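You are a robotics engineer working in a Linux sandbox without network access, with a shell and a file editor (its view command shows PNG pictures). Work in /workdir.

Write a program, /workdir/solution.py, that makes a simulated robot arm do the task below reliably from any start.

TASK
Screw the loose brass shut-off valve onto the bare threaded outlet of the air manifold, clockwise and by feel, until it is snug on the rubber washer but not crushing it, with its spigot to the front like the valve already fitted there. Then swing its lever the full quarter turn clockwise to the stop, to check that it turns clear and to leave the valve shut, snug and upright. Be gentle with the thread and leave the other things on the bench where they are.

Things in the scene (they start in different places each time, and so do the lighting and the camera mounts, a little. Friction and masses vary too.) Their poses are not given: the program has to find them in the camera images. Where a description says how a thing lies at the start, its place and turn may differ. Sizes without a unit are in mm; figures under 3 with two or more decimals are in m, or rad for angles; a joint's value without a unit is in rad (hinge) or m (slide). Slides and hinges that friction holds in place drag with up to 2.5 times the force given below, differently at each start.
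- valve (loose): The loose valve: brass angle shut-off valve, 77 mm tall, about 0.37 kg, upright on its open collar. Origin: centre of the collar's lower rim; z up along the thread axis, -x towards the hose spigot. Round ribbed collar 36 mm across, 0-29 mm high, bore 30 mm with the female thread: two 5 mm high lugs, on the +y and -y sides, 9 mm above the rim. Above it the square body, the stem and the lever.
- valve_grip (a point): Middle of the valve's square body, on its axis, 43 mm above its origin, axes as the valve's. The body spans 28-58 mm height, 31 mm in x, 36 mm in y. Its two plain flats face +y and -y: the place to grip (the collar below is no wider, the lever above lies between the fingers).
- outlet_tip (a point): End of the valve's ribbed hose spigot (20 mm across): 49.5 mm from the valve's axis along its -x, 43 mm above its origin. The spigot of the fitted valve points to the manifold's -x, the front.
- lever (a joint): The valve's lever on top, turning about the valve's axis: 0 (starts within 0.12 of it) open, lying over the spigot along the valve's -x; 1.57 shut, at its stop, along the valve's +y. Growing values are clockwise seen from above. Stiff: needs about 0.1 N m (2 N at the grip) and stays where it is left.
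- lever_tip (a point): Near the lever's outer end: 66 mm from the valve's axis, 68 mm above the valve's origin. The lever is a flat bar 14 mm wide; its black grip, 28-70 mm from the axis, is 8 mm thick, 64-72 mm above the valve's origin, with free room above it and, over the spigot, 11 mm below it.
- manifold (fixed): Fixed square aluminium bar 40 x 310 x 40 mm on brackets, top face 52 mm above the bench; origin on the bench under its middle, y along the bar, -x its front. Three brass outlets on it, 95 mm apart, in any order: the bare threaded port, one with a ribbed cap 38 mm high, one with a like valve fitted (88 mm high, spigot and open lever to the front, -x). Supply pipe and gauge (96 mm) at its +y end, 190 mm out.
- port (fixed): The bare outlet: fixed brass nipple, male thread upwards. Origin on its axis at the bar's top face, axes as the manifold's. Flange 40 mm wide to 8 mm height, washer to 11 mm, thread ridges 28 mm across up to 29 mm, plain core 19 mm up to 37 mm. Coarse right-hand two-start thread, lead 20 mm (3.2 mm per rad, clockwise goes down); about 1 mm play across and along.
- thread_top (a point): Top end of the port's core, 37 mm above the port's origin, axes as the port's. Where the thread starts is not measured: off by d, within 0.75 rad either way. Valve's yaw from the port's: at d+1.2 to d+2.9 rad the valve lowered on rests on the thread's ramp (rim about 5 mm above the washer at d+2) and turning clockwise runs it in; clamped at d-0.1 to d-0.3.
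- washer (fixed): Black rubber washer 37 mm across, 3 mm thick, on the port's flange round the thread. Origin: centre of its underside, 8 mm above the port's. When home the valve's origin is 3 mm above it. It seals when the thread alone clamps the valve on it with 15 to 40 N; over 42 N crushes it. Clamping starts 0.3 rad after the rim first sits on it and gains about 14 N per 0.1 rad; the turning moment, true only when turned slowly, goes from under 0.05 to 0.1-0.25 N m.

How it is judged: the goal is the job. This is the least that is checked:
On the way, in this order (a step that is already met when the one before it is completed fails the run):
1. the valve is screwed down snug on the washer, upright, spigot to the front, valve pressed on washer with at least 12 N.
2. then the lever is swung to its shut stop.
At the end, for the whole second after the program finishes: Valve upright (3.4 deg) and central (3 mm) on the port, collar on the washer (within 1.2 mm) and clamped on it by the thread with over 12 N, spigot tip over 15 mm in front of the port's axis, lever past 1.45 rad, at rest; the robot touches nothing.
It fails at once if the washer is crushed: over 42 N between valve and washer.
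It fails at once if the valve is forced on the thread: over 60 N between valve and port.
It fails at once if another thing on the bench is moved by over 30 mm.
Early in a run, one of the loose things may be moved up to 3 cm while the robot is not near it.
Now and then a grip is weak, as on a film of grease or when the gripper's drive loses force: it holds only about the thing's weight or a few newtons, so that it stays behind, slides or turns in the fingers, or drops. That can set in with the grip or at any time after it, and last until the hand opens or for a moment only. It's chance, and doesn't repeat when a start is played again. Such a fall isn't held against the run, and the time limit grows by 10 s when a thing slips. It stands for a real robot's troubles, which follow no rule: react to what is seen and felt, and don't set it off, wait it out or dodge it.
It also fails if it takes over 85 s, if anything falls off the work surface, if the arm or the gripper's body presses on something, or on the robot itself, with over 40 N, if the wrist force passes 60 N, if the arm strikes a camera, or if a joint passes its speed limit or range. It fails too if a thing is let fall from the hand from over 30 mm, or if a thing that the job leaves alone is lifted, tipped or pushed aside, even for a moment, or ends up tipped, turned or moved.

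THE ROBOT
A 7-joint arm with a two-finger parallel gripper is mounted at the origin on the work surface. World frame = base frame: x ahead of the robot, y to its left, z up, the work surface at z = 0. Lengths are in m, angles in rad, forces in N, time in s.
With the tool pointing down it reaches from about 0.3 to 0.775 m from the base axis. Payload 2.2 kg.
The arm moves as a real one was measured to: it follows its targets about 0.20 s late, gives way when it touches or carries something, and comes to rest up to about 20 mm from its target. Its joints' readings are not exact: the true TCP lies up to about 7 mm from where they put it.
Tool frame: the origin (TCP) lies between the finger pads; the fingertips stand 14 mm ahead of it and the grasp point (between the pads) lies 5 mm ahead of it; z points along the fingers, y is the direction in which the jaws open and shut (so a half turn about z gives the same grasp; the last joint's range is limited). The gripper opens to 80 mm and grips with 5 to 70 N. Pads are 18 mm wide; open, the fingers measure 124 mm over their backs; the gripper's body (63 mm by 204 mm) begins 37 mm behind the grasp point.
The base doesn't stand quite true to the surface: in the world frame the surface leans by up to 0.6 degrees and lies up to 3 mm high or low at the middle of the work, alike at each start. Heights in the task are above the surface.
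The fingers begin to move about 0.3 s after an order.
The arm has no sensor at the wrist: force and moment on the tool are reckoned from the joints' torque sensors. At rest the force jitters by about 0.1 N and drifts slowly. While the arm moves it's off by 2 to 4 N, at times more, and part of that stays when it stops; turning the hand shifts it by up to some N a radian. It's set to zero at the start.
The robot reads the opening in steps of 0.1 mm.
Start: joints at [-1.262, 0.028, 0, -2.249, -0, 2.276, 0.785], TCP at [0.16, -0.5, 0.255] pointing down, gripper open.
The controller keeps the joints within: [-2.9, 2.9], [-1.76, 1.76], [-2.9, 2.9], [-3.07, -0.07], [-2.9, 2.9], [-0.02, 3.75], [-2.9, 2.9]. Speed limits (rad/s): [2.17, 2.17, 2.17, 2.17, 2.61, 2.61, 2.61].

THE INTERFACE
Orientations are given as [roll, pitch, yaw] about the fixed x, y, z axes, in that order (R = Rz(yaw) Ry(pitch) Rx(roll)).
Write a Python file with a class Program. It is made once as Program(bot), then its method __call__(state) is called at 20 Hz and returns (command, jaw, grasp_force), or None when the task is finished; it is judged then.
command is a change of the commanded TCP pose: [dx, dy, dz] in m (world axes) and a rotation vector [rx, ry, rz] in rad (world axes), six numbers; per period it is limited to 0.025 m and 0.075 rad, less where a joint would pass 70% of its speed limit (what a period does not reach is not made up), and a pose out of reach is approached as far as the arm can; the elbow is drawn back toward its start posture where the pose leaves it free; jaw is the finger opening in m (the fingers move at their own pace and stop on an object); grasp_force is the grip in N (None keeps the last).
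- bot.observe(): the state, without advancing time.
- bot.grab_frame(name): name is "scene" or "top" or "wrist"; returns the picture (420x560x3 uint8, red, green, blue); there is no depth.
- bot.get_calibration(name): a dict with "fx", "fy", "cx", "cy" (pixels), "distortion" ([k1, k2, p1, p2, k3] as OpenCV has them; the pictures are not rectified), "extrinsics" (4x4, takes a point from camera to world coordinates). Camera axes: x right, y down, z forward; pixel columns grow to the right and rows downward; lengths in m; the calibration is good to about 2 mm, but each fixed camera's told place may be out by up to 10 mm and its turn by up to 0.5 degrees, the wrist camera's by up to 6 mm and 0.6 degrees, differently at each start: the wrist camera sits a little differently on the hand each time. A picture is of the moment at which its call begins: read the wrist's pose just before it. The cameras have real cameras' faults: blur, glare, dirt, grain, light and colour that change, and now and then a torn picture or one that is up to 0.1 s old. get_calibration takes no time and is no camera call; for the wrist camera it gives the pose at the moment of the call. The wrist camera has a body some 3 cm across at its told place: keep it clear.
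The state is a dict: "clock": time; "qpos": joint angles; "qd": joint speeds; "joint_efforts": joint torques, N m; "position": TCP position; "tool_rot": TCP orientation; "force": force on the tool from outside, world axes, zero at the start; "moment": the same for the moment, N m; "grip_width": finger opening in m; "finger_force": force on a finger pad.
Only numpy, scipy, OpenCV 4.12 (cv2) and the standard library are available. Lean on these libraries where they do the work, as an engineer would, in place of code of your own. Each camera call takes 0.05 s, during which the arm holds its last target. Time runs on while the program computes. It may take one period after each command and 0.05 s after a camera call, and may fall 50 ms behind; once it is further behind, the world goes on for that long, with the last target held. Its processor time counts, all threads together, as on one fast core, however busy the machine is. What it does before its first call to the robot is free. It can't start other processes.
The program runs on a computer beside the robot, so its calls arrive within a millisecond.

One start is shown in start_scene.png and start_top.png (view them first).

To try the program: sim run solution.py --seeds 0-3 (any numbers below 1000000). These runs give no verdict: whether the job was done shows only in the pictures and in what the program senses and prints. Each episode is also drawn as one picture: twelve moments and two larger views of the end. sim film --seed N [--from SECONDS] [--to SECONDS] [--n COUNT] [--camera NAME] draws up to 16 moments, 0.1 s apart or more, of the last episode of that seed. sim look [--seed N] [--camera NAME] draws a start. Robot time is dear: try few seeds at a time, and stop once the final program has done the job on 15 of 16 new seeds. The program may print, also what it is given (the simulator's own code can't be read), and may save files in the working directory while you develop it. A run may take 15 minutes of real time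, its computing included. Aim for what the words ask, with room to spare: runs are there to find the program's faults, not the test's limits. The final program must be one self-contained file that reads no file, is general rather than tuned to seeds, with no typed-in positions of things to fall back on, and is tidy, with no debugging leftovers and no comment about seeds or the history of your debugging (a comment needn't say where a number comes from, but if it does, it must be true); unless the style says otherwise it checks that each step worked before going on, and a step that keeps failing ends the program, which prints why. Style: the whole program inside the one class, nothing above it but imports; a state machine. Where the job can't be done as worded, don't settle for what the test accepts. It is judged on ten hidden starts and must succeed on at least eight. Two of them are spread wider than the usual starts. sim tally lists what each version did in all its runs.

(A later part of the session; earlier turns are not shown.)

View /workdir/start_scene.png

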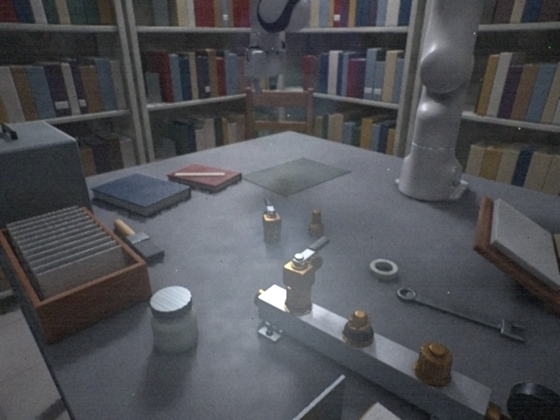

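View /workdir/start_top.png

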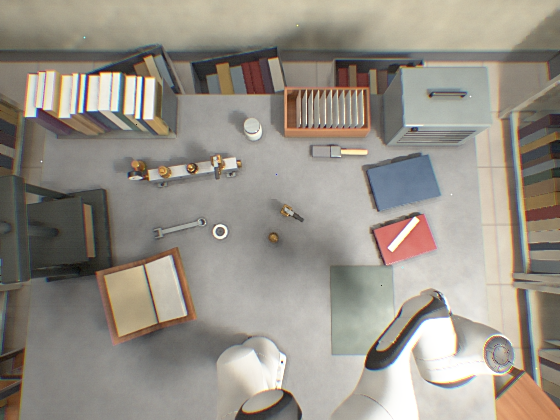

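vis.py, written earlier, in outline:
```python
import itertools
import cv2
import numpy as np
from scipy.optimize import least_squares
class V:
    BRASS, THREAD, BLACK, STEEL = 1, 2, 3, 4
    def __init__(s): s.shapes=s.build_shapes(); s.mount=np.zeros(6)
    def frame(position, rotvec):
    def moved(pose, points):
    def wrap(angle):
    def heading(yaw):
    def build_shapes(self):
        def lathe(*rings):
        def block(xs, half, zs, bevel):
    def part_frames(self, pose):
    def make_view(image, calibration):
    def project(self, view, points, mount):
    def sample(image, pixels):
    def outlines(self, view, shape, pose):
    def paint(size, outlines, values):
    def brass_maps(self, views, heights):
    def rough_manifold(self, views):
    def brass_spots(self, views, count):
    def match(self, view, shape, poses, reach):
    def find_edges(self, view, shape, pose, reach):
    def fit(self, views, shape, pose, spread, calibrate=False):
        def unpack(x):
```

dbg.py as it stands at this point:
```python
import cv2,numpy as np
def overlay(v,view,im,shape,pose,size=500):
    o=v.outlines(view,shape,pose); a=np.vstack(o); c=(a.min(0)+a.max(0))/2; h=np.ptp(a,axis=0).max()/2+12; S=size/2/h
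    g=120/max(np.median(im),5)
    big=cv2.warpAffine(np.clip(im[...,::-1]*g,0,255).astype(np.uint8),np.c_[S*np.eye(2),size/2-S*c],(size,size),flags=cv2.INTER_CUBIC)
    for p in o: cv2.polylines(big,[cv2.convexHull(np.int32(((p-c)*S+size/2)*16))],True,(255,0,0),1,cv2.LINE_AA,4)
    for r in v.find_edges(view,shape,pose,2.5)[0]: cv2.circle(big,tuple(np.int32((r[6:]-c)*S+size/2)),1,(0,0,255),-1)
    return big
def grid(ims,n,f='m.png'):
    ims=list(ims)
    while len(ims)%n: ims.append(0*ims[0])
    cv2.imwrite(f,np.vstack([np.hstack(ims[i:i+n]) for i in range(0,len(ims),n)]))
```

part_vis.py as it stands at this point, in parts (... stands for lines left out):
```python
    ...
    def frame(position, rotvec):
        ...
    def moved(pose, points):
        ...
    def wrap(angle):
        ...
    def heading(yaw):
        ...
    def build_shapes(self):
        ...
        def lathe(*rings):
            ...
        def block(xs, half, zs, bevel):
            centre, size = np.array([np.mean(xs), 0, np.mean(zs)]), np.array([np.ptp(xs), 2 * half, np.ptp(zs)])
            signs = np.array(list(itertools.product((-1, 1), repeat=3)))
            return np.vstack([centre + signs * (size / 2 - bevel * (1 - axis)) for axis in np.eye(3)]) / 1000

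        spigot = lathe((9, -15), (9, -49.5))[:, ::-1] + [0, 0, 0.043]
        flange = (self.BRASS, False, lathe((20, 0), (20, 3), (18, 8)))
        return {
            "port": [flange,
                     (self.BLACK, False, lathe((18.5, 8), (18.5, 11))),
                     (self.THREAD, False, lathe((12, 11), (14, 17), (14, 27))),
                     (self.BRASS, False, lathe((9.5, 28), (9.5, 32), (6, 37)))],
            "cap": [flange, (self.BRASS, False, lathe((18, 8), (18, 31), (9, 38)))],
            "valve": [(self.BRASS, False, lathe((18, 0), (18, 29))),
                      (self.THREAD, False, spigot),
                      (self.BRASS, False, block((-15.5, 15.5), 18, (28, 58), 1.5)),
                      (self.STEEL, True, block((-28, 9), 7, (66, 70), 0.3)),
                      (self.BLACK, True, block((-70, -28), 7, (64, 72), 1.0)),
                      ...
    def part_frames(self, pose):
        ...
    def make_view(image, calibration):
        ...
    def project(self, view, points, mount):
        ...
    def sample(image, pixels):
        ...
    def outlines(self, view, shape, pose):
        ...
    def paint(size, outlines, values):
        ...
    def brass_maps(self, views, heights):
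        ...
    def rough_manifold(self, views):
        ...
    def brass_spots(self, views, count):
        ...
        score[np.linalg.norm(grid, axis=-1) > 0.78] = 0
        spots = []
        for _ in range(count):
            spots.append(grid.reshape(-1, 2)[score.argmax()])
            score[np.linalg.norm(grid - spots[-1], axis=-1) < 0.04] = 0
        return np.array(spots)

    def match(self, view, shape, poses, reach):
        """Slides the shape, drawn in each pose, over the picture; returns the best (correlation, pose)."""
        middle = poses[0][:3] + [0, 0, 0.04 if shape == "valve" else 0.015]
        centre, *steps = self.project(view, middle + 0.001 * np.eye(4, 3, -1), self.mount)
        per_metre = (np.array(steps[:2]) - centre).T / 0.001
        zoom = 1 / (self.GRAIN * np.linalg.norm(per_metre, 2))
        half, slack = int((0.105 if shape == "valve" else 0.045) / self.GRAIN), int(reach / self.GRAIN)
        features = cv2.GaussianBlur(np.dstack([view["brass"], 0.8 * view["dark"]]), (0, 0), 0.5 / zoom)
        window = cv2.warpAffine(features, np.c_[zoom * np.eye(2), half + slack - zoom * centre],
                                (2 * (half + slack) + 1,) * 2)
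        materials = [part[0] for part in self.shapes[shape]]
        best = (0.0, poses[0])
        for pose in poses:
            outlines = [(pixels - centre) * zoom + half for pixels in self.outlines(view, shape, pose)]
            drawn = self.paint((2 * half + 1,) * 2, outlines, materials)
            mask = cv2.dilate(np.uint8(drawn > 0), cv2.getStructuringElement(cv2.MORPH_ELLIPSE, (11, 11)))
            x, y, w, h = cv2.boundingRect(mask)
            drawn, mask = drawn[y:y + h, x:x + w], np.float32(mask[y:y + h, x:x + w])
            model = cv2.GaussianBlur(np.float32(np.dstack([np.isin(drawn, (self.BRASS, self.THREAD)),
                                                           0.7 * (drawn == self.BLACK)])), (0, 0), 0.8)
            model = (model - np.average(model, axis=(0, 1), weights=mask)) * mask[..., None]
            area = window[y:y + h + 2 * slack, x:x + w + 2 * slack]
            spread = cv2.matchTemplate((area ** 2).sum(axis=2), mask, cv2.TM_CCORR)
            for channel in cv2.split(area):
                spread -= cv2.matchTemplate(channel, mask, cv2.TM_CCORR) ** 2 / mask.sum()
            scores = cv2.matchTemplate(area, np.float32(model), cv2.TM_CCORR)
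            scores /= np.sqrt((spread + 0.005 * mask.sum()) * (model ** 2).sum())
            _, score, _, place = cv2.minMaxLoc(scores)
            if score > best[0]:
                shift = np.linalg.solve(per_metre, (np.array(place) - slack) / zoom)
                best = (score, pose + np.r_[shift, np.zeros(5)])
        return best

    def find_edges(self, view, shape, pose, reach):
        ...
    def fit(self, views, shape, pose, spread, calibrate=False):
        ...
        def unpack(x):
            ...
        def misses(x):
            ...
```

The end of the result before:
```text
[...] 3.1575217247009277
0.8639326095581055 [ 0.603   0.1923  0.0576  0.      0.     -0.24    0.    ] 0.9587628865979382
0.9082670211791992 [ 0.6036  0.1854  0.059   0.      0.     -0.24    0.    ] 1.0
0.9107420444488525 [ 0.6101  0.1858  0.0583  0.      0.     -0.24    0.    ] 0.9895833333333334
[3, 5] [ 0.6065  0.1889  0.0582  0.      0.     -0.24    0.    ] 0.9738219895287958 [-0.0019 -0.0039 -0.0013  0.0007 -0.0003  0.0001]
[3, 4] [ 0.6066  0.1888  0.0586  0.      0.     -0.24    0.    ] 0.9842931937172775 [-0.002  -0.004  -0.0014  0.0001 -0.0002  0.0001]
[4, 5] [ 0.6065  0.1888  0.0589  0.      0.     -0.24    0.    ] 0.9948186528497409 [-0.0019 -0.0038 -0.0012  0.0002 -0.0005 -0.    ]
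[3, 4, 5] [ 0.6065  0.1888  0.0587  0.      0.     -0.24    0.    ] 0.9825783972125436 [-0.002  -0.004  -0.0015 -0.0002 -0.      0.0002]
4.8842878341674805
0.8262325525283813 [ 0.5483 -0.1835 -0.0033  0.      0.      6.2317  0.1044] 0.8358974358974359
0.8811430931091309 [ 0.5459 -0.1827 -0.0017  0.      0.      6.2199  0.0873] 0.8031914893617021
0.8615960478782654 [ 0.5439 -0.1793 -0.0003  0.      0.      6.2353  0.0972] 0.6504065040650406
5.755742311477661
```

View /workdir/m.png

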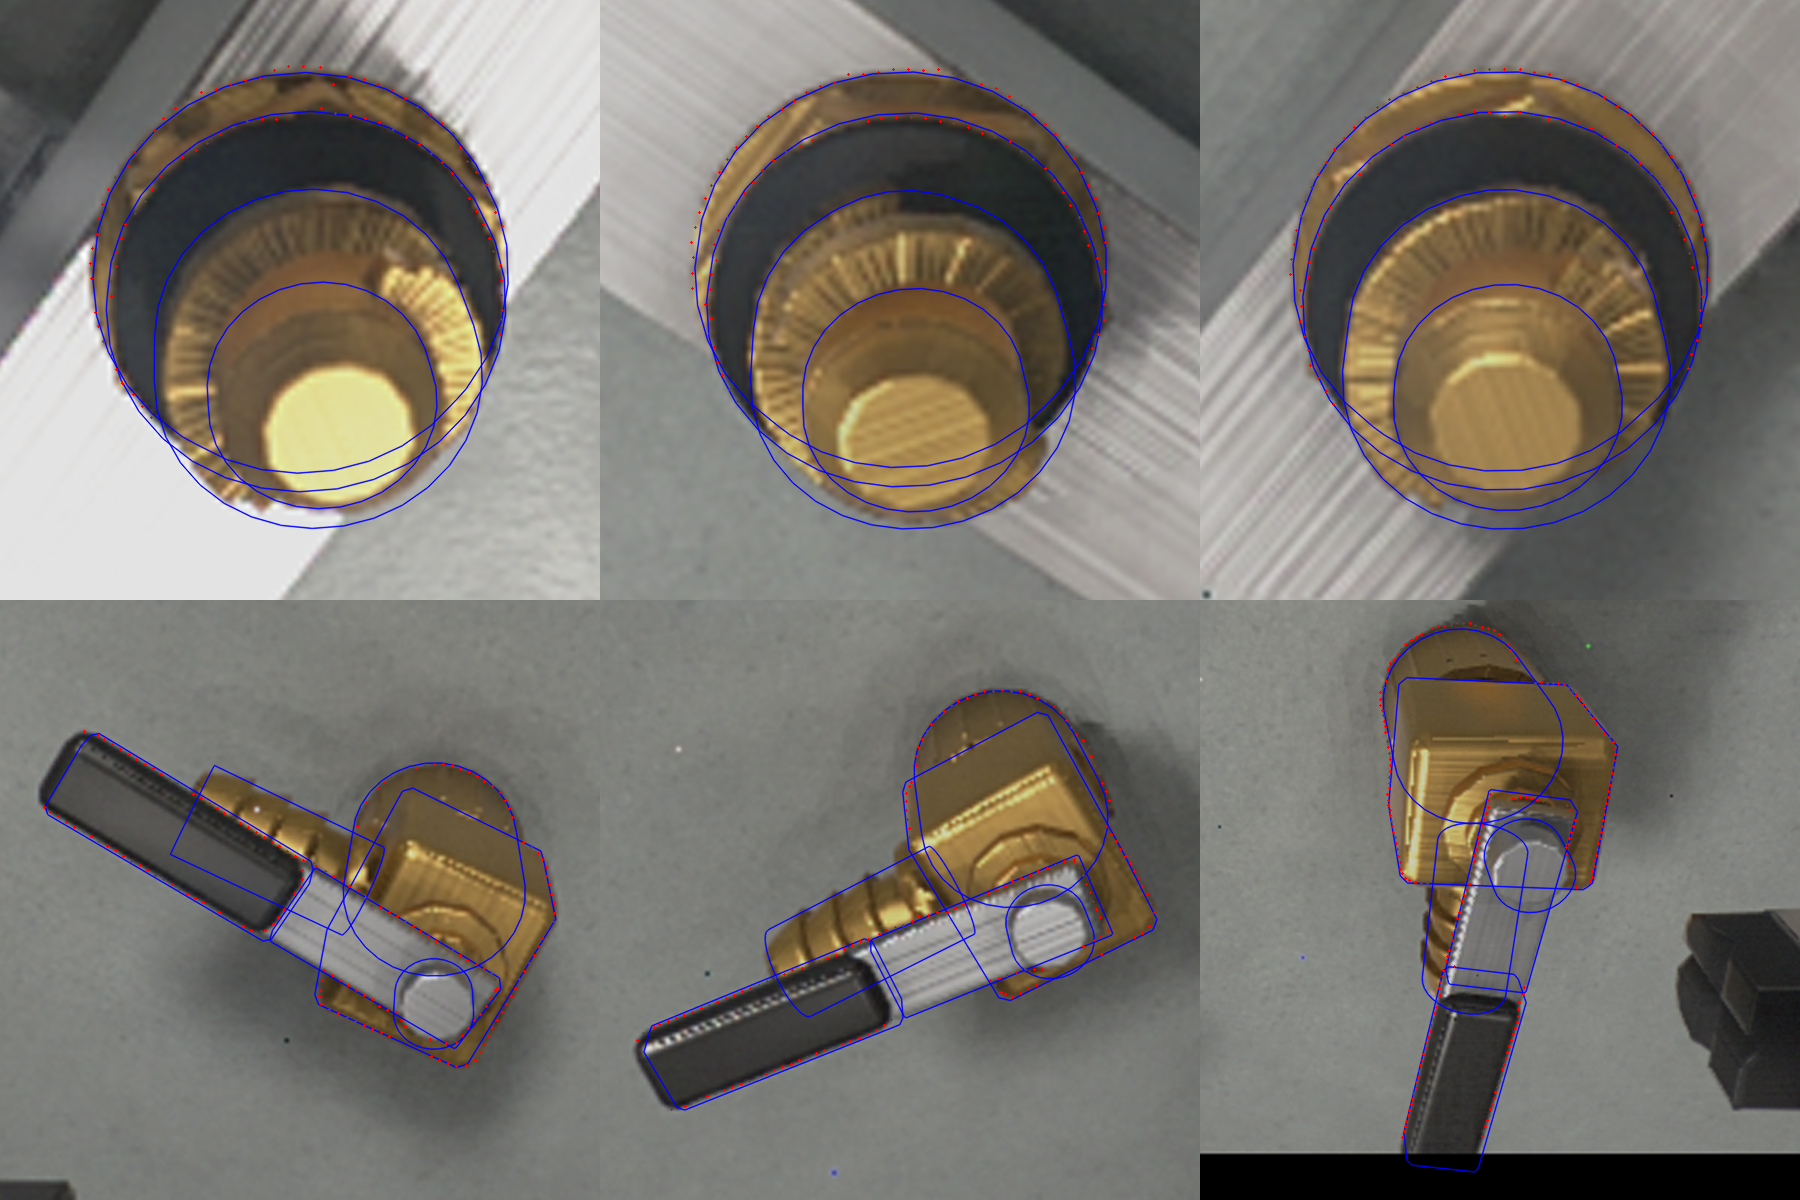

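```bash
cd /workdir; cat > t2.py <<'E'
import pickle,time,numpy as np
from vis import V; from dbg import *
np.set_printoptions(precision=4,suppress=True,linewidth=200)
sh,_=pickle.load(open('data/p1_1.pkl','rb')); v=V()
vs=[v.make_view(s[3],s[2]) for s in sh]
m0=np.array([-0.002,-0.004,-0.0015,0,0,0])
for idx in([6,7],[7,8],[6,8],[6,7,8]):
    v.mount=m0.copy(); p=np.array([0.5459,-0.1827,-0.0017,0,0,6.2199,0.0873])
    for k in range(2): p,q=v.fit([vs[i] for i in idx],'valve',p,[.01,.01,.01,0.01,0.01,.2,.1],True)
    print(idx,p,q,v.mount)
ims=[overlay(v,vs[i],sh[i][3],'valve',p,900) for i in(6,7,8)]
v.mount=m0.copy(); p=np.array([0.6065,0.1888,0.0587,0,0,0,0])
p,q=v.fit([vs[i] for i in (2,3,4,5)],'port',p,[.01,.01,.01,0,0,0,0],True);print(p,q,v.mount)
ims.append(overlay(v,vs[2],sh[2][3],'port',p,900))
grid(ims,2)
E
python3 t2.py
```

View /workdir/m.png

```text
[6, 7] [ 0.5476 -0.1804 -0.0009 -0.0077 -0.0207  6.2571  0.1167] 0.7809278350515464 [-0.0019 -0.0057 -0.0019  0.0032 -0.0012 -0.0004]
[7, 8] [ 0.5479 -0.1808 -0.0051  0.0124 -0.007   6.2412  0.1082] 0.7087155963302753 [-0.0016 -0.008  -0.0034 -0.0025 -0.002  -0.0008]
[6, 8] [ 0.5476 -0.1808 -0.005   0.0041 -0.0078  6.2529  0.1215] 0.7403189066059226 [-0.0023 -0.0067 -0.003   0.0034  0.0005  0.0002]
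[6, 7, 8] [ 0.5478 -0.1801 -0.0036  0.0058 -0.0185  6.2476  0.1101] 0.7245222929936306 [-0.0018 -0.007  -0.0025  0.0014 -0.0021 -0.0019]
[0.6066 0.1888 0.0588 0.     0.     0.     0.    ] 0.9230769230769231 [-0.0003 -0.0055 -0.002  -0.009  -0.0096 -0.0127]
```

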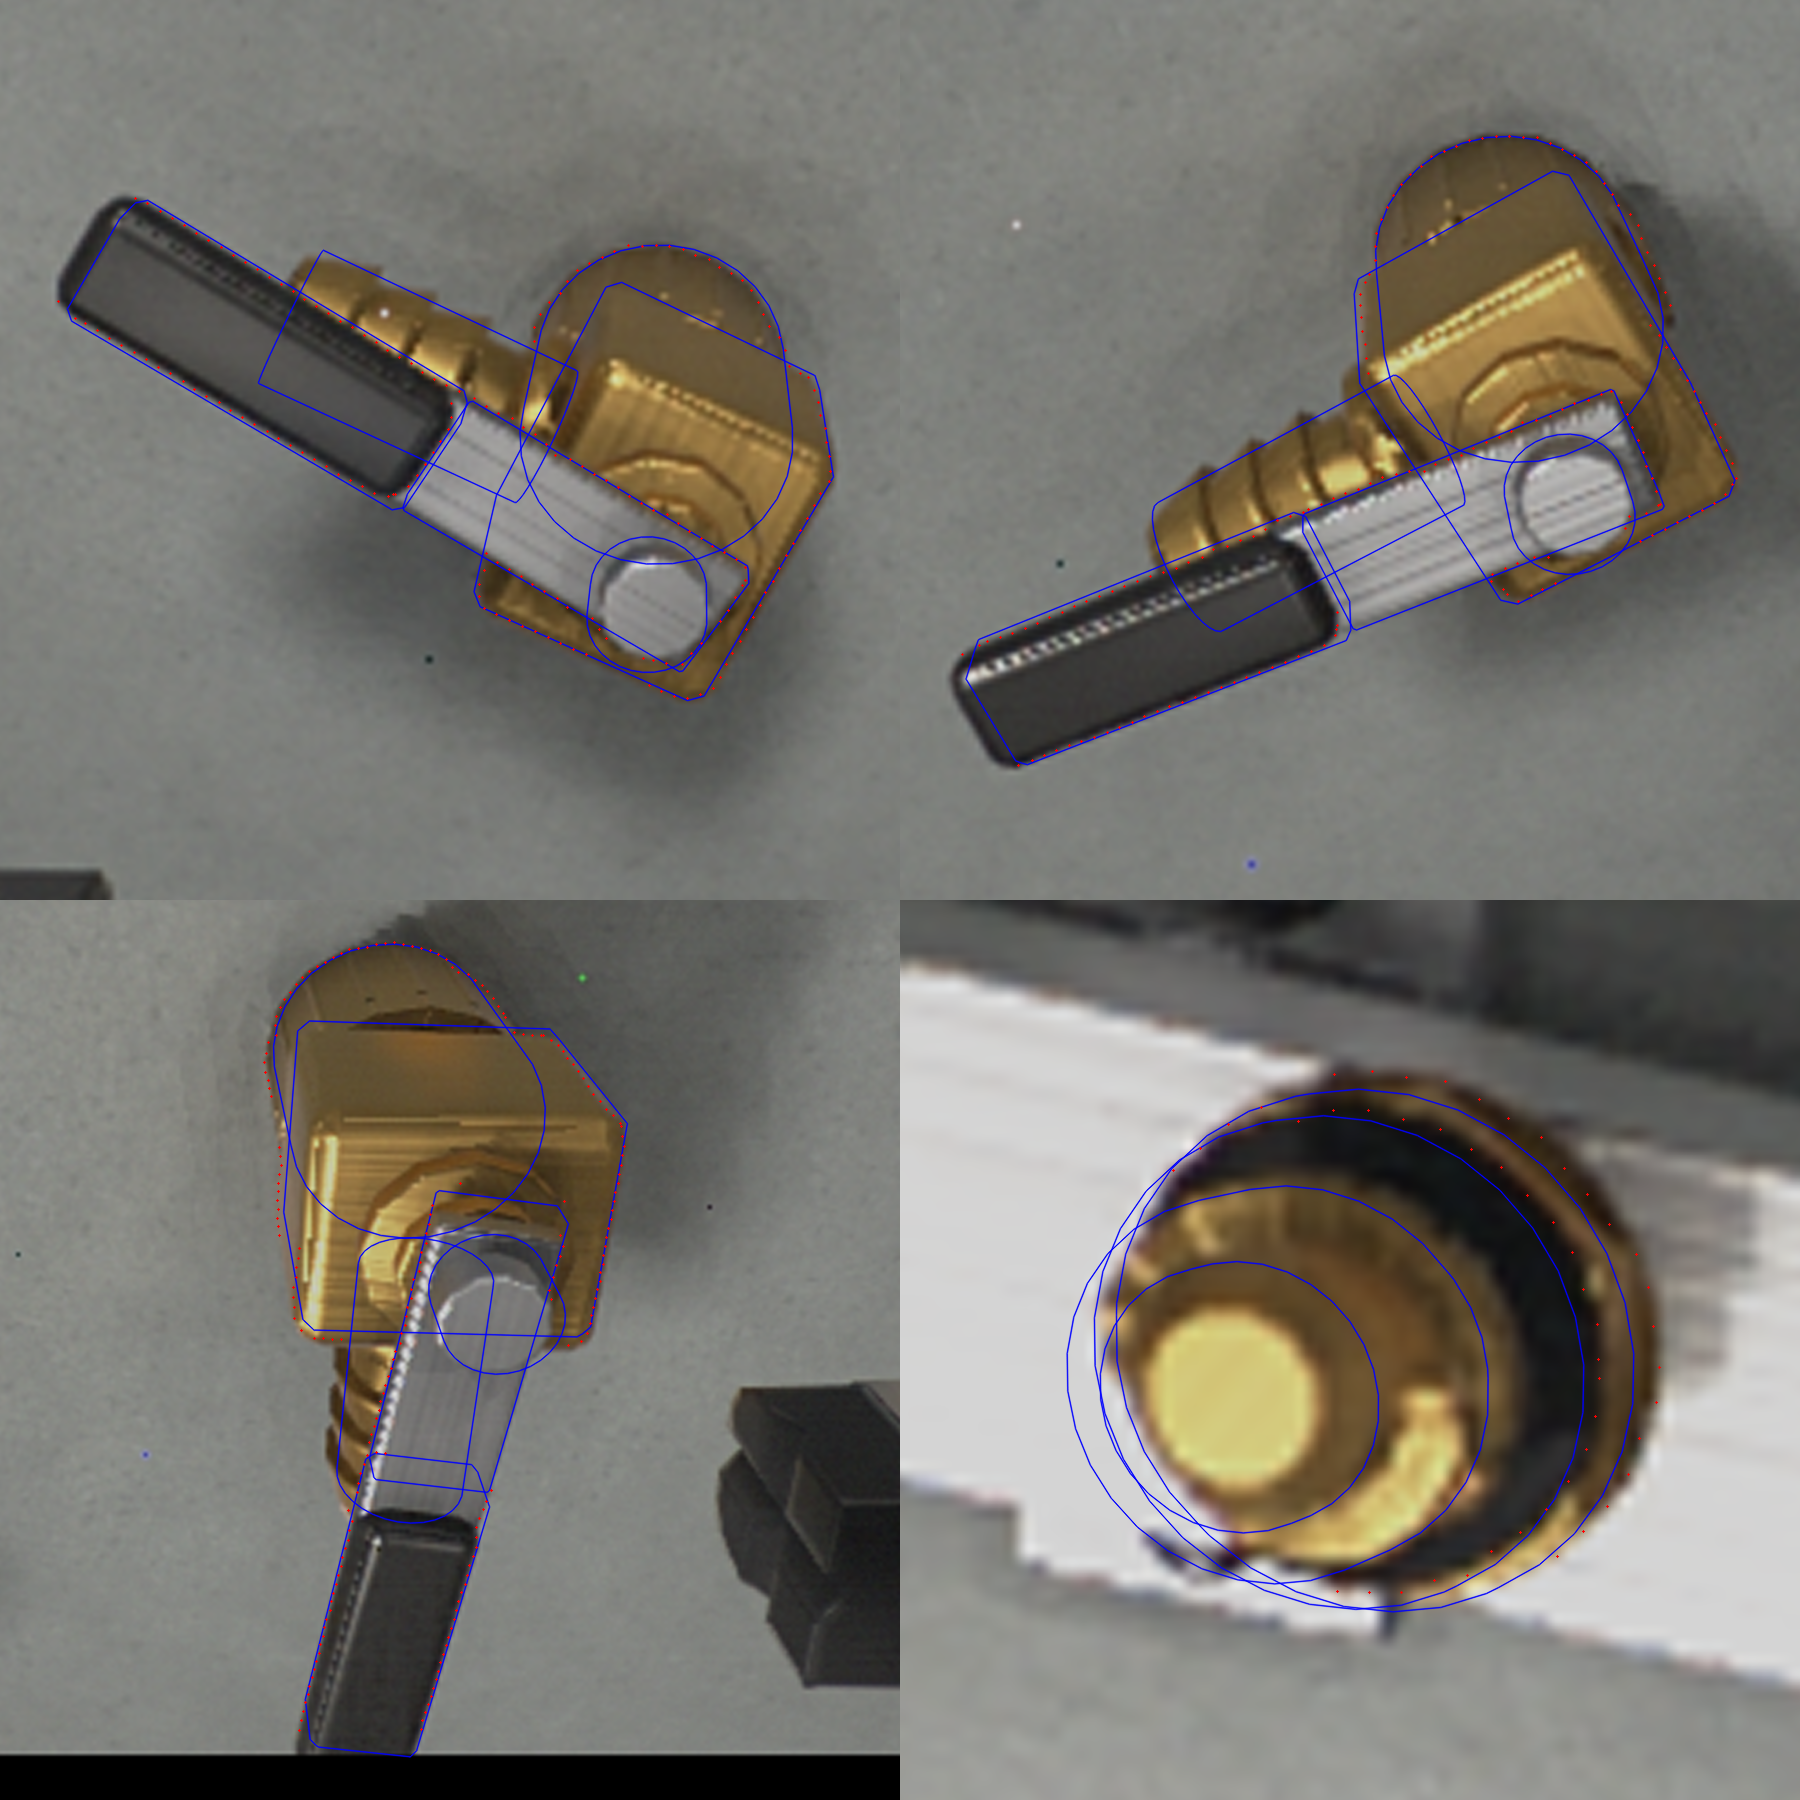

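```bash
cd /workdir; cat > t3.py <<'E'
import pickle,time,numpy as np,itertools,cv2
from scipy.optimize import least_squares
from vis import V; from dbg import *
np.set_printoptions(precision=4,suppress=True,linewidth=200)
turn = np.linspace(0, 2 * np.pi, 32, endpoint=False)
def lathe(*rings): return np.vstack([np.c_[r * np.cos(turn), r * np.sin(turn), np.full(32, z)] for r, z in rings]) / 1000
def block(xs, half, zs, bevel):
    centre, size = np.array([np.mean(xs), 0, np.mean(zs)]), np.array([np.ptp(xs), 2 * half, np.ptp(zs)])
    signs = np.array(list(itertools.product((-1, 1), repeat=3)))
    return np.vstack([centre + signs * (size / 2 - bevel * (1 - axis)) for axis in np.eye(3)]) / 1000
D0=dict(cr=(18,.5),bx0=(-15.5,1),bx1=(15.5,1),by=(18,.1),bz0=(28,1),bz1=(58,1),bb=(1.5,1),sx=(9,2),sy=(7,1),sz0=(66,2),sz1=(70,2),g0=(-71,1),g1=(-30,2),gy=(7,.5),gz0=(64,1),gz1=(72,1),gb=(1.5,1))
def shapes(v,x):
    d={k:a+b*xx for (k,(a,b)),xx in zip(D0.items(),x)}; s=v.shapes['valve']
    s[0]=(1,False,lathe((d['cr'],0),(d['cr'],29))); s[2]=(1,False,block((d['bx0'],d['bx1']),d['by'],(d['bz0'],d['bz1']),d['bb']))
    s[3]=(4,True,block((d['g1'],d['sx']),d['sy'],(d['sz0'],d['sz1']),.3)); s[4]=(3,True,block((d['g0'],d['g1']),d['gy'],(d['gz0'],d['gz1']),d['gb']))
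    return d
def hd(pix,pts):
    h=pix[cv2.convexHull(np.float32(pix),returnPoints=False).ravel()]; s=np.roll(h,-1,0)-h; n=s[:,::-1]*[1,-1]/np.linalg.norm(s,axis=1,keepdims=True)
    return ((pts[:,None]-h)*n).sum(2).max(1)
def run(groups):
    v=V(); n=len(D0); sc=np.r_[.01,.01,.01,.005,.005,.2,.1,v.MOUNT_SPREAD]
    N=n+sum(13+3*len(g[0]) for g in groups); x=np.zeros(N)
    def each(x):
        shapes(v,x[:n]); o=n
        for vs,ims,p,m in groups:
            y=np.r_[p,m]+sc*x[o:o+13]; o+=13; v.mount=y[7:]
            for w,im in zip(vs,ims):
                yield w,im,y[:7]+np.r_[x[o:o+3]*.0003,0,0,0,0]; o+=3
    for reach in(7,5,3,3):
        E=[]
        for w,im,p in each(x):
            r=v.find_edges(w,'valve',p,reach)[0]; fr=v.part_frames(p)
            sp=v.project(w,np.where(r[:,3:4],v.moved(fr[1],r[:,:3]),v.moved(fr[0],r[:,:3])),v.mount)
            E.append((r[:,6:],np.argmin([abs(hd(o,sp)) for o in v.outlines(w,'valve',p)],0)))
        def f(x):
            R=[x*.7]
            for (w,im,p),(pts,ix) in zip(each(x),E):
                for k,o in enumerate(v.outlines(w,'valve',p)):
                    if (ix==k).any(): R.append(hd(o,pts[ix==k]))
            return np.concatenate(R)
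        x=least_squares(f,x,loss='soft_l1',f_scale=.7,max_nfev=8,diff_step=None).x
    print({k:round(float(a),1) for k,a in shapes(v,x[:n]).items()})
    out=[]
    for w,im,p in each(x): print(p,v.mount); out.append(overlay(v,w,im,'valve',p,600))
    grid(out,3)
if __name__=='__main__':
    sh,_=pickle.load(open('data/p1_1.pkl','rb'))
    run([([V.make_view(s[3],s[2]) for s in sh[6:9]],[s[3] for s in sh[6:9]],np.array([0.5478,-0.1801,-0.0036,0,0,6.2476,0.11]),np.array([-0.002,-0.006,-0.0015,0,0,0]))])
E
python3 t3.py
```

View /workdir/m.png

```text
{'cr': 19.2, 'bx0': -15.7, 'bx1': 15.6, 'by': 18.0, 'bz0': 28.6, 'bz1': 60.2, 'bb': 1.7, 'sx': 8.5, 'sy': 6.1, 'sz0': 65.9, 'sz1': 74.1, 'g0': -73.7, 'g1': -30.1, 'gy': 6.8, 'gz0': 67.1, 'gz1': 75.5, 'gb': 1.6}
[ 0.5478 -0.1809 -0.0096 -0.0088 -0.0096  6.2434  0.1165] [-0.0019 -0.007  -0.0028  0.0102 -0.0007 -0.0006]
[ 0.5486 -0.1813 -0.0092 -0.0088 -0.0096  6.2434  0.1165] [-0.0019 -0.007  -0.0028  0.0102 -0.0007 -0.0006]
[ 0.548  -0.1807 -0.0052 -0.0088 -0.0096  6.2434  0.1165] [-0.0019 -0.007  -0.0028  0.0102 -0.0007 -0.0006]
```

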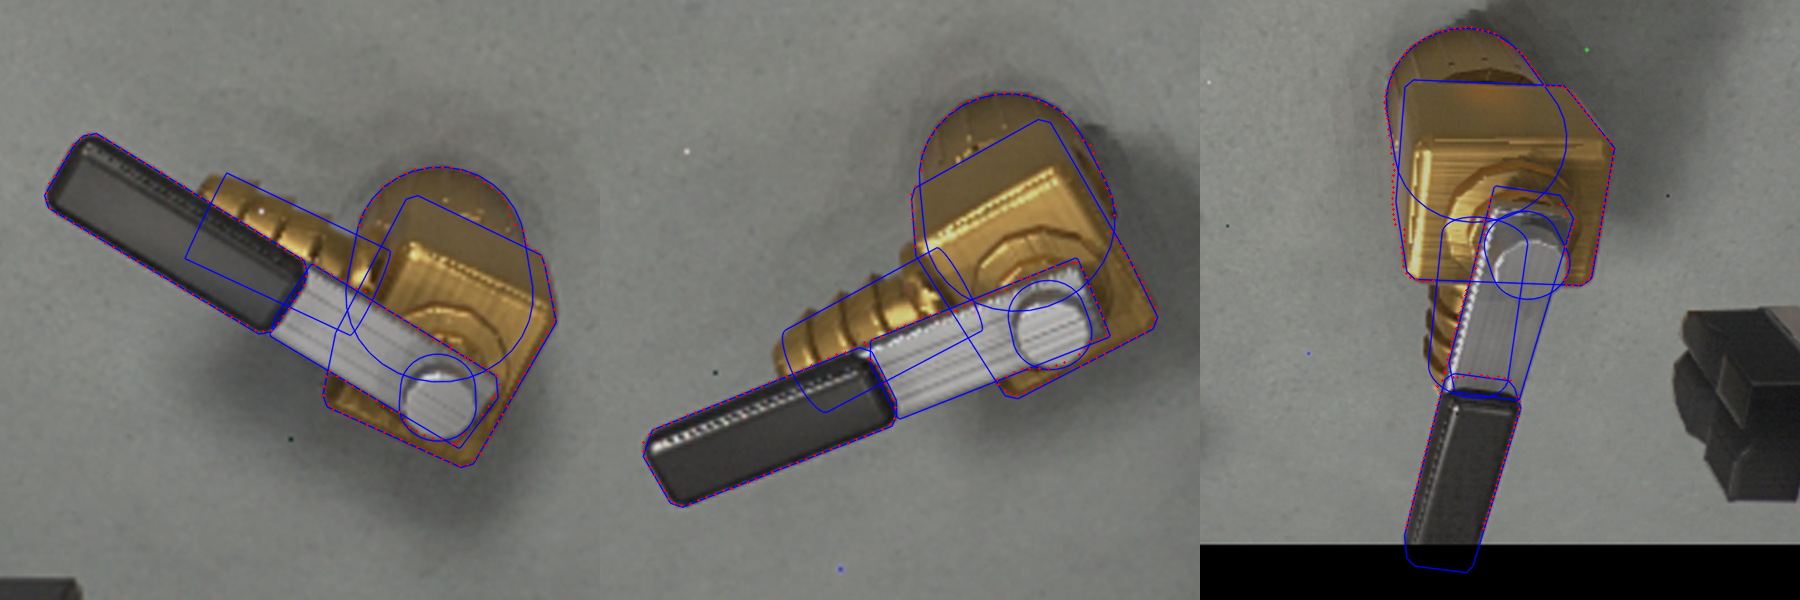

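```bash
cd /workdir; sed -i 's/by=(18,.1)/by=(17.5,1)/; s/g0=(-71,1),g1=(-30,2)/g0=(-70,.1),g1=(-28,.3)/; s/gz0=(64,1),gz1=(72,1)/gz0=(64,.2),gz1=(72,.2)/; s/bz1=(58,1)/bz1=(58,.5)/' t3.py; python3 t3.py
```

View /workdir/m.png

```text
{'cr': 18.5, 'bx0': -14.4, 'bx1': 15.6, 'by': 17.3, 'bz0': 28.3, 'bz1': 57.5, 'bb': 1.7, 'sx': 9.3, 'sy': 5.7, 'sz0': 62.1, 'sz1': 71.1, 'g0': -70.0, 'g1': -28.0, 'gy': 6.6, 'gz0': 64.1, 'gz1': 71.9, 'gb': 1.7}
[ 0.5478 -0.1798  0.0001 -0.0095 -0.024   6.2544  0.1232] [-0.0014 -0.0047 -0.0004  0.0097 -0.0014 -0.0009]
[ 0.5481 -0.1801  0.0005 -0.0095 -0.024   6.2544  0.1232] [-0.0014 -0.0047 -0.0004  0.0097 -0.0014 -0.0009]
[ 0.5479 -0.1797  0.0013 -0.0095 -0.024   6.2544  0.1232] [-0.0014 -0.0047 -0.0004  0.0097 -0.0014 -0.0009]
```

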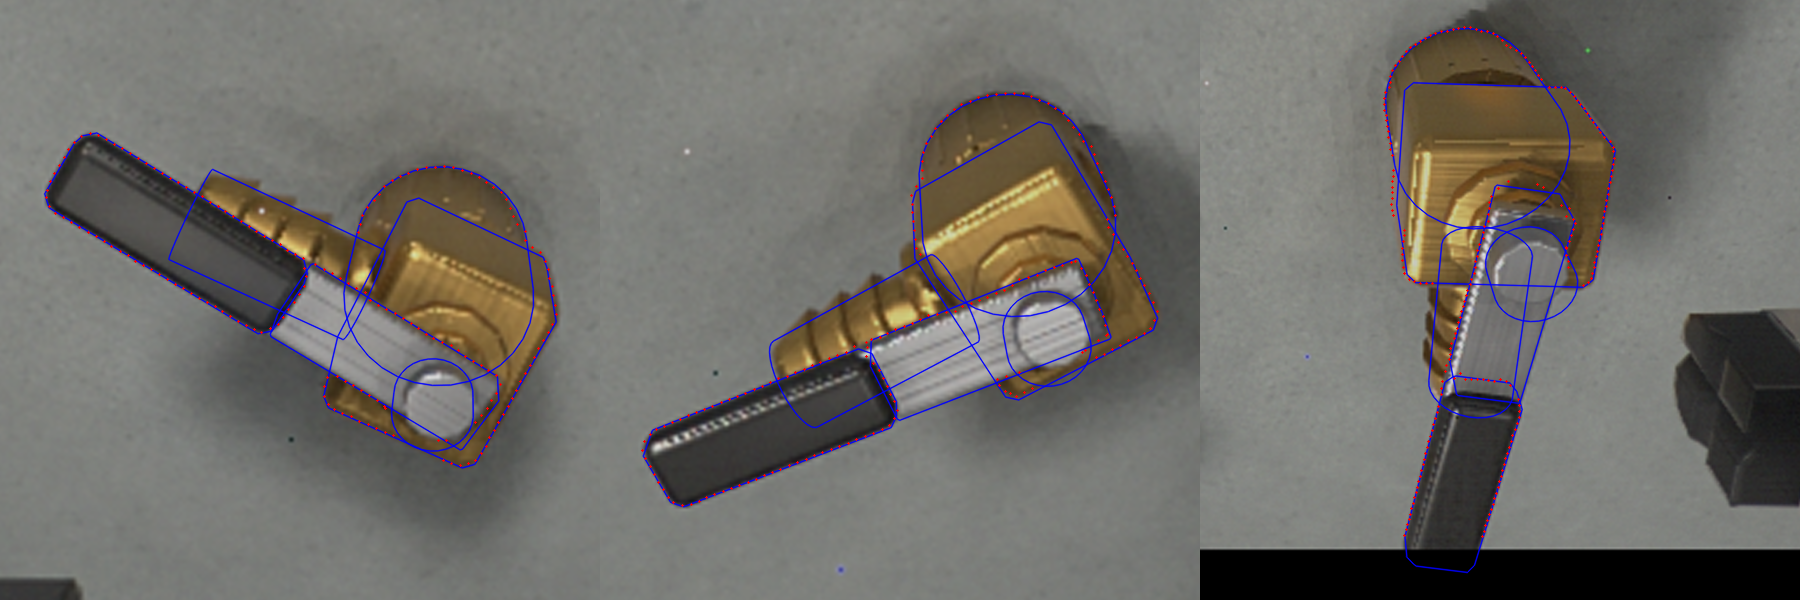

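```bash
cd /workdir; python3 - <<'E'
s=open('part_vis.py').read()
s=s.replace("lathe((18, 0), (18, 29))","lathe((18.4, 0), (18.4, 29))").replace("block((-15.5, 15.5), 18, (28, 58), 1.5)","block((-15.2, 15.2), 17.4, (28, 58), 1.7)")
s=s.replace("block((-28, 9), 7, (66, 70), 0.3)","block((-28, 8.5), 6, (65, 71), 0.3)").replace("block((-70, -28), 7, (64, 72), 1.0)","block((-70, -28), 6.7, (64, 72), 1.7)")
s=s.replace("def match(self, view, shape, poses, reach):","def match(self, view, shape, poses, reach, grain=0.002):").replace("self.GRAIN","grain")
s=s.replace("cv2.getStructuringElement(cv2.MORPH_ELLIPSE, (11, 11)))","margin)").replace("        best = (0.0, poses[0])\n","        margin = cv2.getStructuringElement(cv2.MORPH_ELLIPSE, (2 * round(0.008 / grain) + 1,) * 2)\n        best = (0.0, poses[0])\n")
open('part_vis.py','w').write(s)
E
cat > part_head.py <<'E'
import itertools

import cv2
import numpy as np
from scipy.optimize import least_squares
from scipy.spatial.transform import Rotation


class Program:
    BRASS, THREAD, BLACK, STEEL = 1, 2, 3, 4
    PERIOD = 0.05
    PITCH = 0.095
    CELL = 0.005
    BAR_TOP = 0.052
    WASHER_TOP = 0.011
    LEAD = 0.0032
    START_TURN = 2.05
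    GRIP_HEIGHT = 0.055
    MOUNT_SPREAD = np.array([0.004] * 3 + [0.006] * 3)
    LAG = np.array([0.21, 0.21, 0.21, 0.25])

    def __init__(self, bot):
        cv2.setNumThreads(1)
        self.shapes = self.build_shapes()
        self.bot = bot
        self.state = bot.observe()
        self.mount = np.zeros(6)
        self.goal = np.r_[self.state["position"], self.state["tool_rot"][2]]
        self.last_goal = self.goal.copy()
        self.lean = np.zeros(3)
        self.trim = np.zeros(6)
        self.sent = (np.array(self.state["position"]), self.tool_rotation())
        self.jaw, self.grip = 0.08, 50.0
        self.steps = self.run()

    def __call__(self, state):
        self.state = state
        return next(self.steps, None)

    def run(self):
        self.phase = self.survey
        while self.phase:
            self.phase = yield from self.phase()

E
cat > part_move.py <<'E'

    # ------------------------------------------------------------------ arm

    def tool_rotation(self):
        return Rotation.from_euler("xyz", self.state["tool_rot"])

    def wanted_rotation(self, yaw):
        return Rotation.from_rotvec(self.lean) * Rotation.from_euler("xyz", [np.pi, 0, yaw])

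    def error(self):
        turn = self.wanted_rotation(self.last_goal[3]) * self.tool_rotation().inv()
        return np.r_[self.last_goal[:3] - self.state["position"], turn.as_rotvec()]

    def tick(self, stiff=1.0, learn=1.0):
        error = self.error()
        limit = np.array([0.0006] * 3 + [0.002] * 3)
        self.trim += learn * np.clip(0.35 * error, -limit, limit)
        self.trim = np.clip(self.trim, -40 * limit, 40 * limit)
        push = self.trim + stiff * np.clip(error, -20 * limit, 20 * limit)
        ahead = self.goal + self.LAG * (self.goal - self.last_goal) / self.PERIOD
        self.last_goal = self.goal.copy()
        position, rotation = self.sent
        shift = ahead[:3] + push[:3] - position
        turn = (Rotation.from_rotvec(push[3:]) * self.wanted_rotation(ahead[3]) * rotation.inv()).as_rotvec()
        shift *= min(1, 0.024 / (np.linalg.norm(shift) + 1e-12))
        turn *= min(1, 0.074 / (np.linalg.norm(turn) + 1e-12))
        self.sent = (position + shift, Rotation.from_rotvec(turn) * rotation)
        return np.r_[shift, turn], self.jaw, self.grip

    def glide(self, position, yaw=None, speed=0.3, learn=0.3):
        start, end = self.goal.copy(), np.r_[position, self.goal[3] if yaw is None else yaw]
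        distance, angle = np.linalg.norm((end - start)[:3]), abs(end[3] - start[3])
        seconds = max(distance / speed + min(0.6, 3 * np.sqrt(distance)), angle / 1.3 + min(0.5, angle))
        count = max(int(seconds / self.PERIOD), 2)
        rate = np.minimum(1, np.minimum(np.arange(1, count + 1), np.arange(count, 0, -1)) / 11)
        for share in np.cumsum(rate) / rate.sum():
            self.goal = start + share * (end - start)
            yield self.tick(learn=learn)

    def settle(self, tolerance, seconds):
        for i in range(int(seconds / self.PERIOD)):
            yield self.tick()
            error = abs(self.error())
            if i > 3 and error[:3].max() < tolerance and error[3:].max() < 8 * tolerance and max(abs(self.state["qd"])) < 0.03:
                return

    def pause(self, seconds):
        for _ in range(int(seconds / self.PERIOD)):
            yield self.tick(learn=0)

    def picture(self, name):
        calibration = self.bot.get_calibration(name)
        frames = [self.bot.grab_frame(name) for _ in range(3)]
        self.state = self.bot.observe()
        return self.make_view(np.maximum(np.minimum(*frames[:2]), np.minimum(np.maximum(*frames[:2]), frames[2])), calibration)

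    def look(self):
        for i in range(20):
            yield self.tick(learn=0)
            if i > 2 and max(abs(self.state["qd"])) < 0.015:
                break
        return self.picture("wrist")

    def wrist_yaw(self, yaw, position):
        """The equal yaw nearest the middle of the last joint's range."""
        middle = np.arctan2(position[1], position[0]) + np.pi / 4
        return middle + self.wrap(yaw - middle)

E
cat > part_task.py <<'E'
    # ------------------------------------------------------------------ states

    def survey(self):
        fixed = [self.picture("top"), self.picture("scene")]
        self.manifold, self.front = self.rough_manifold(fixed)
        spots = self.brass_spots(fixed, 3)
        over = (spots.min(axis=0) + spots.max(axis=0)) / 2
        yield from self.glide(np.r_[over, 0.34], self.front - 0.4, 0.4)
        view = yield from self.look()
        found = [self.match(view, "valve", [np.r_[spot, 0, 0, 0, yaw, 0] for yaw in np.arange(18) * np.pi / 9], 0.025, 0.003)
                 for spot in self.brass_spots(fixed + [view], 4)]
        score, self.valve = max(found, key=lambda item: item[0])
        print([round(f[0],2) for f in found], self.valve)
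        return self.find_port

    def find_port(self):
        yield from self.glide(np.r_[self.manifold[:2], 0.26], self.front)
        view = yield from self.look()
        heights = {"port": 0, "cap": 0, "valve": self.WASHER_TOP}
        found = {}
        for k, shape in itertools.product(range(3), heights):
            place = self.manifold + (k - 1) * self.PITCH * self.heading(self.front + np.pi / 2) + [0, 0, heights[shape]]
            found[k, shape] = self.match(view, shape, [np.r_[place, 0, 0, self.front, 0]], 0.035)
        order = max(itertools.permutations(heights), key=lambda o: sum(found[item][0] for item in enumerate(o)))
        places = np.array([found[item][1] for item in enumerate(order)])
        row = places[2] - places[0]
        self.front = np.arctan2(-row[0], row[1])
        self.port = places[order.index("port")]
        print(order,[round(found[i][0],2) for i in enumerate(order)],self.front,np.linalg.norm(row[:2]))
        return self.measure_port

    def measure_port(self):
        views = []
        for turn in (0.2, self.START_TURN):
            yield from self.glide(self.port[:3] + [0, 0, 0.115], self.front + turn)
            views.append((yield from self.look()))
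            score, pose = self.match(views[-1], "port", [self.port], 0.02, 0.001)
            self.port = pose if len(views) == 1 else (pose + self.port) / 2
        self.port, share = self.fit(views, "port", self.port, [0.01] * 3 + [0] * 4, True)
        print('port',score,share,self.port,self.mount)
        return self.measure_valve

    def measure_valve(self):
        yaw = self.wrist_yaw(self.valve[5], self.valve)
        first = yaw + 1.4 * np.sign(self.wrist_yaw(self.front + np.pi / 4, self.valve) - yaw)
        yield from self.glide(self.goal[:3] + [0, 0, 0.02])
        yield from self.glide(np.r_[self.valve[:2], self.goal[2]], first)
        views = [(yield from self.look())]
        score, pose = self.match(views[0], "valve", [self.valve + [0, 0, 0, 0, 0, d, 0] for d in np.arange(-0.6, 0.61, 0.15)], 0.05)
        pose, share = self.fit(views, "valve", pose, [0.01] * 3 + [0, 0, 0.2, 0.1])
        print('valve',score,share,pose)
        yaw += self.wrap(pose[5] - yaw)
        yield from self.glide(pose[:3] + [0, 0, 0.135], yaw)
        views.append((yield from self.look()))
        self.valve, share = self.fit(views, "valve", pose, [0.01] * 3 + [0, 0, 0.2, 0.1], True)
        print('valve',share,self.valve,self.mount)
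        return self.grasp

    def grasp(self):
        self.jaw = 0.06
        yield from self.glide(self.valve[:3] + [0, 0, self.GRIP_HEIGHT], self.goal[3] + self.wrap(self.valve[5] - self.goal[3]), 0.15, 1)
        yield from self.settle(0.0006, 1.5)
        self.jaw = 0.0
        yield from self.pause(1.0)
        self.held = self.tool_rotation().inv().apply(self.valve[:3] - self.state["position"])
        print('held',self.held,self.error(),self.state['grip_width'],self.state['finger_force'])
        self.held[1] = 0
        self.picture('wrist')
        return self.carry

    def carry(self):
        yaw = self.front + self.START_TURN
        height = self.port[2] + 0.105 + self.GRIP_HEIGHT
        yield from self.glide(np.r_[self.goal[:2], height])
        above = self.port[:3] - self.wanted_rotation(yaw).apply(self.held)
        yield from self.glide(np.r_[above[:2], height], yaw)
        yield from self.glide(above + [0, 0, 0.042], learn=1)
        yield from self.settle(0.0005, 2)
        self.picture('wrist')
        return self.seat

    def rim(self):
        return self.state["position"] + self.tool_rotation().apply(self.held) - self.port[:3] - [0, 0, self.WASHER_TOP]

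    def seat(self):
        while self.error()[2] > -0.003:
            self.goal[2] -= 0.0005
            yield self.tick(learn=np.array([1, 1, 0, 1, 1, 1]) * (self.rim()[2] > 0.016))
        print('seated',self.rim())
        if self.rim()[2]>0.012: return None
        return self.screw

    def screw(self):
        z0=self.state['position'][2]
        yield from self.pause(0.5)
        lag=[]
        while self.goal[3]-self.front>-1.4:
            self.goal[3] -= 0.3*self.PERIOD
            self.goal[2] = self.state['position'][2]-0.003
            self.last_goal[2]=self.goal[2]
            yield self.tick(np.array([1,1,1,1,1,0]),0)
            lag.append(-self.error()[5])
            if len(lag)>40 and lag[-1]-np.median(lag[20:])>0.014: break
        yield from self.pause(1)
        self.picture('wrist')
        self.jaw=0.06
        yield from self.pause(1)
        yield from self.glide(self.goal[:3]+[0,0,.06])
        yield from self.look()
E
cat > part_dev.py <<'E'


import pickle, os
_P = Program
class Program(_P):
    def __init__(s, bot):
        np.set_printoptions(precision=4, suppress=True, linewidth=200)
        s.log, s.shots, s.fits = [], [], []
        s._ph = None
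        super().__init__(bot)
        n = len(os.listdir('data')); s._f = f'data/r{n}_{os.getpid()}.pkl'; s._save(); print('log', s._f)
    def _save(s):
        pickle.dump(dict(log=s.log, shots=s.shots, fits=s.fits, attrs={k: v for k, v in s.__dict__.items() if isinstance(v, (float, np.ndarray))}), open(s._f, 'wb'))
    def make_view(s, image, cal):
        v = _P.make_view(image, cal); v['id'] = len(s.shots); s.shots.append((s.state, cal, image, s._ph)); return v
    def fit(s, views, shape, pose, *a, **k):
        m = s.mount.copy(); r = super().fit(views, shape, pose, *a, **k)
        s.fits.append(([v['id'] for v in views], shape, r[0].copy(), r[1], s.mount.copy(), pose.copy(), m, a, k)); return r
    def __call__(s, st):
        try: r = super().__call__(st)
        except Exception:
            s._save(); raise
        ph = s.phase.__name__ if s.phase else 'end'
        if ph != s._ph: print('[%.1f] %s' % (st['clock'], ph)); s._ph = ph
        s.log.append(dict(st=st, goal=s.goal.copy(), trim=s.trim.copy(), sent=(s.sent[0], s.sent[1].as_matrix()), ph=ph, jaw=s.jaw, note=getattr(s,'note',None)))
        if r is None or (len(s.log) % 100 == 0 and st['clock']>30) or st['clock']>84 and len(s.log)%20==0: s._save()
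        return r
E
cat > mk.sh <<'E'
cat part_head.py part_task.py part_move.py part_vis.py > solution.py; cat solution.py part_dev.py > dev.py
E
sh mk.sh; time sim run dev.py --seeds 0
```

```text
seed 0: ran (28.79 s, 0.89 s of it while the program computed)
  peaks (forces smoothed over 0.04 s; joint_speed as a share of its limit): {'wrist_N': 6.35, 'joint_speed': 0.54}
  printed:
    log data/r2_10242.pkl
    [0.0] survey
    [0.52, 0.76, 0.58, 0.42] [ 0.5416 -0.1829  0.      0.      0.      0.      0.    ]
    [3.3] find_port
    ('valve', 'cap', 'port') [0.81, 0.94, 0.83] -0.2401020648210758 0.195950625713425
    [6.3] measure_port
    port 0.9230382442474365 0.9842931937172775 [ 0.6064  0.1886  0.0575  0.      0.     -0.24    0.    ] [-0.0021 -0.0042 -0.0005  0.0002 -0.0006  0.    ]
    [11.5] measure_valve
    valve 0.8110474944114685 0.8469945355191257 [ 0.5465 -0.181   0.0008  0.      0.     -0.0539  0.1037]
    valve 0.8033175355450237 [ 0.5473 -0.1792  0.0016  0.      0.     -0.0377  0.1187] [-0.0011 -0.0042 -0.0004  0.0073 -0.0032 -0.001 ]
    [17.2] grasp
    held [ 0.0001 -0.      0.0551] [ 0.      0.     -0.0001 -0.0002 -0.0007 -0.0014] 0.035768 49.6898353099823
    [21.0] carry
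    [27.0] seat
    seated [ 0.0017 -0.0041  0.0308]
    [27.5] end
seed 0 drawn, picture: /workdir/pics/film_3_0.png
1 run

real	1m1.885s
user	0m0.039s
sys	0m0.012s
```

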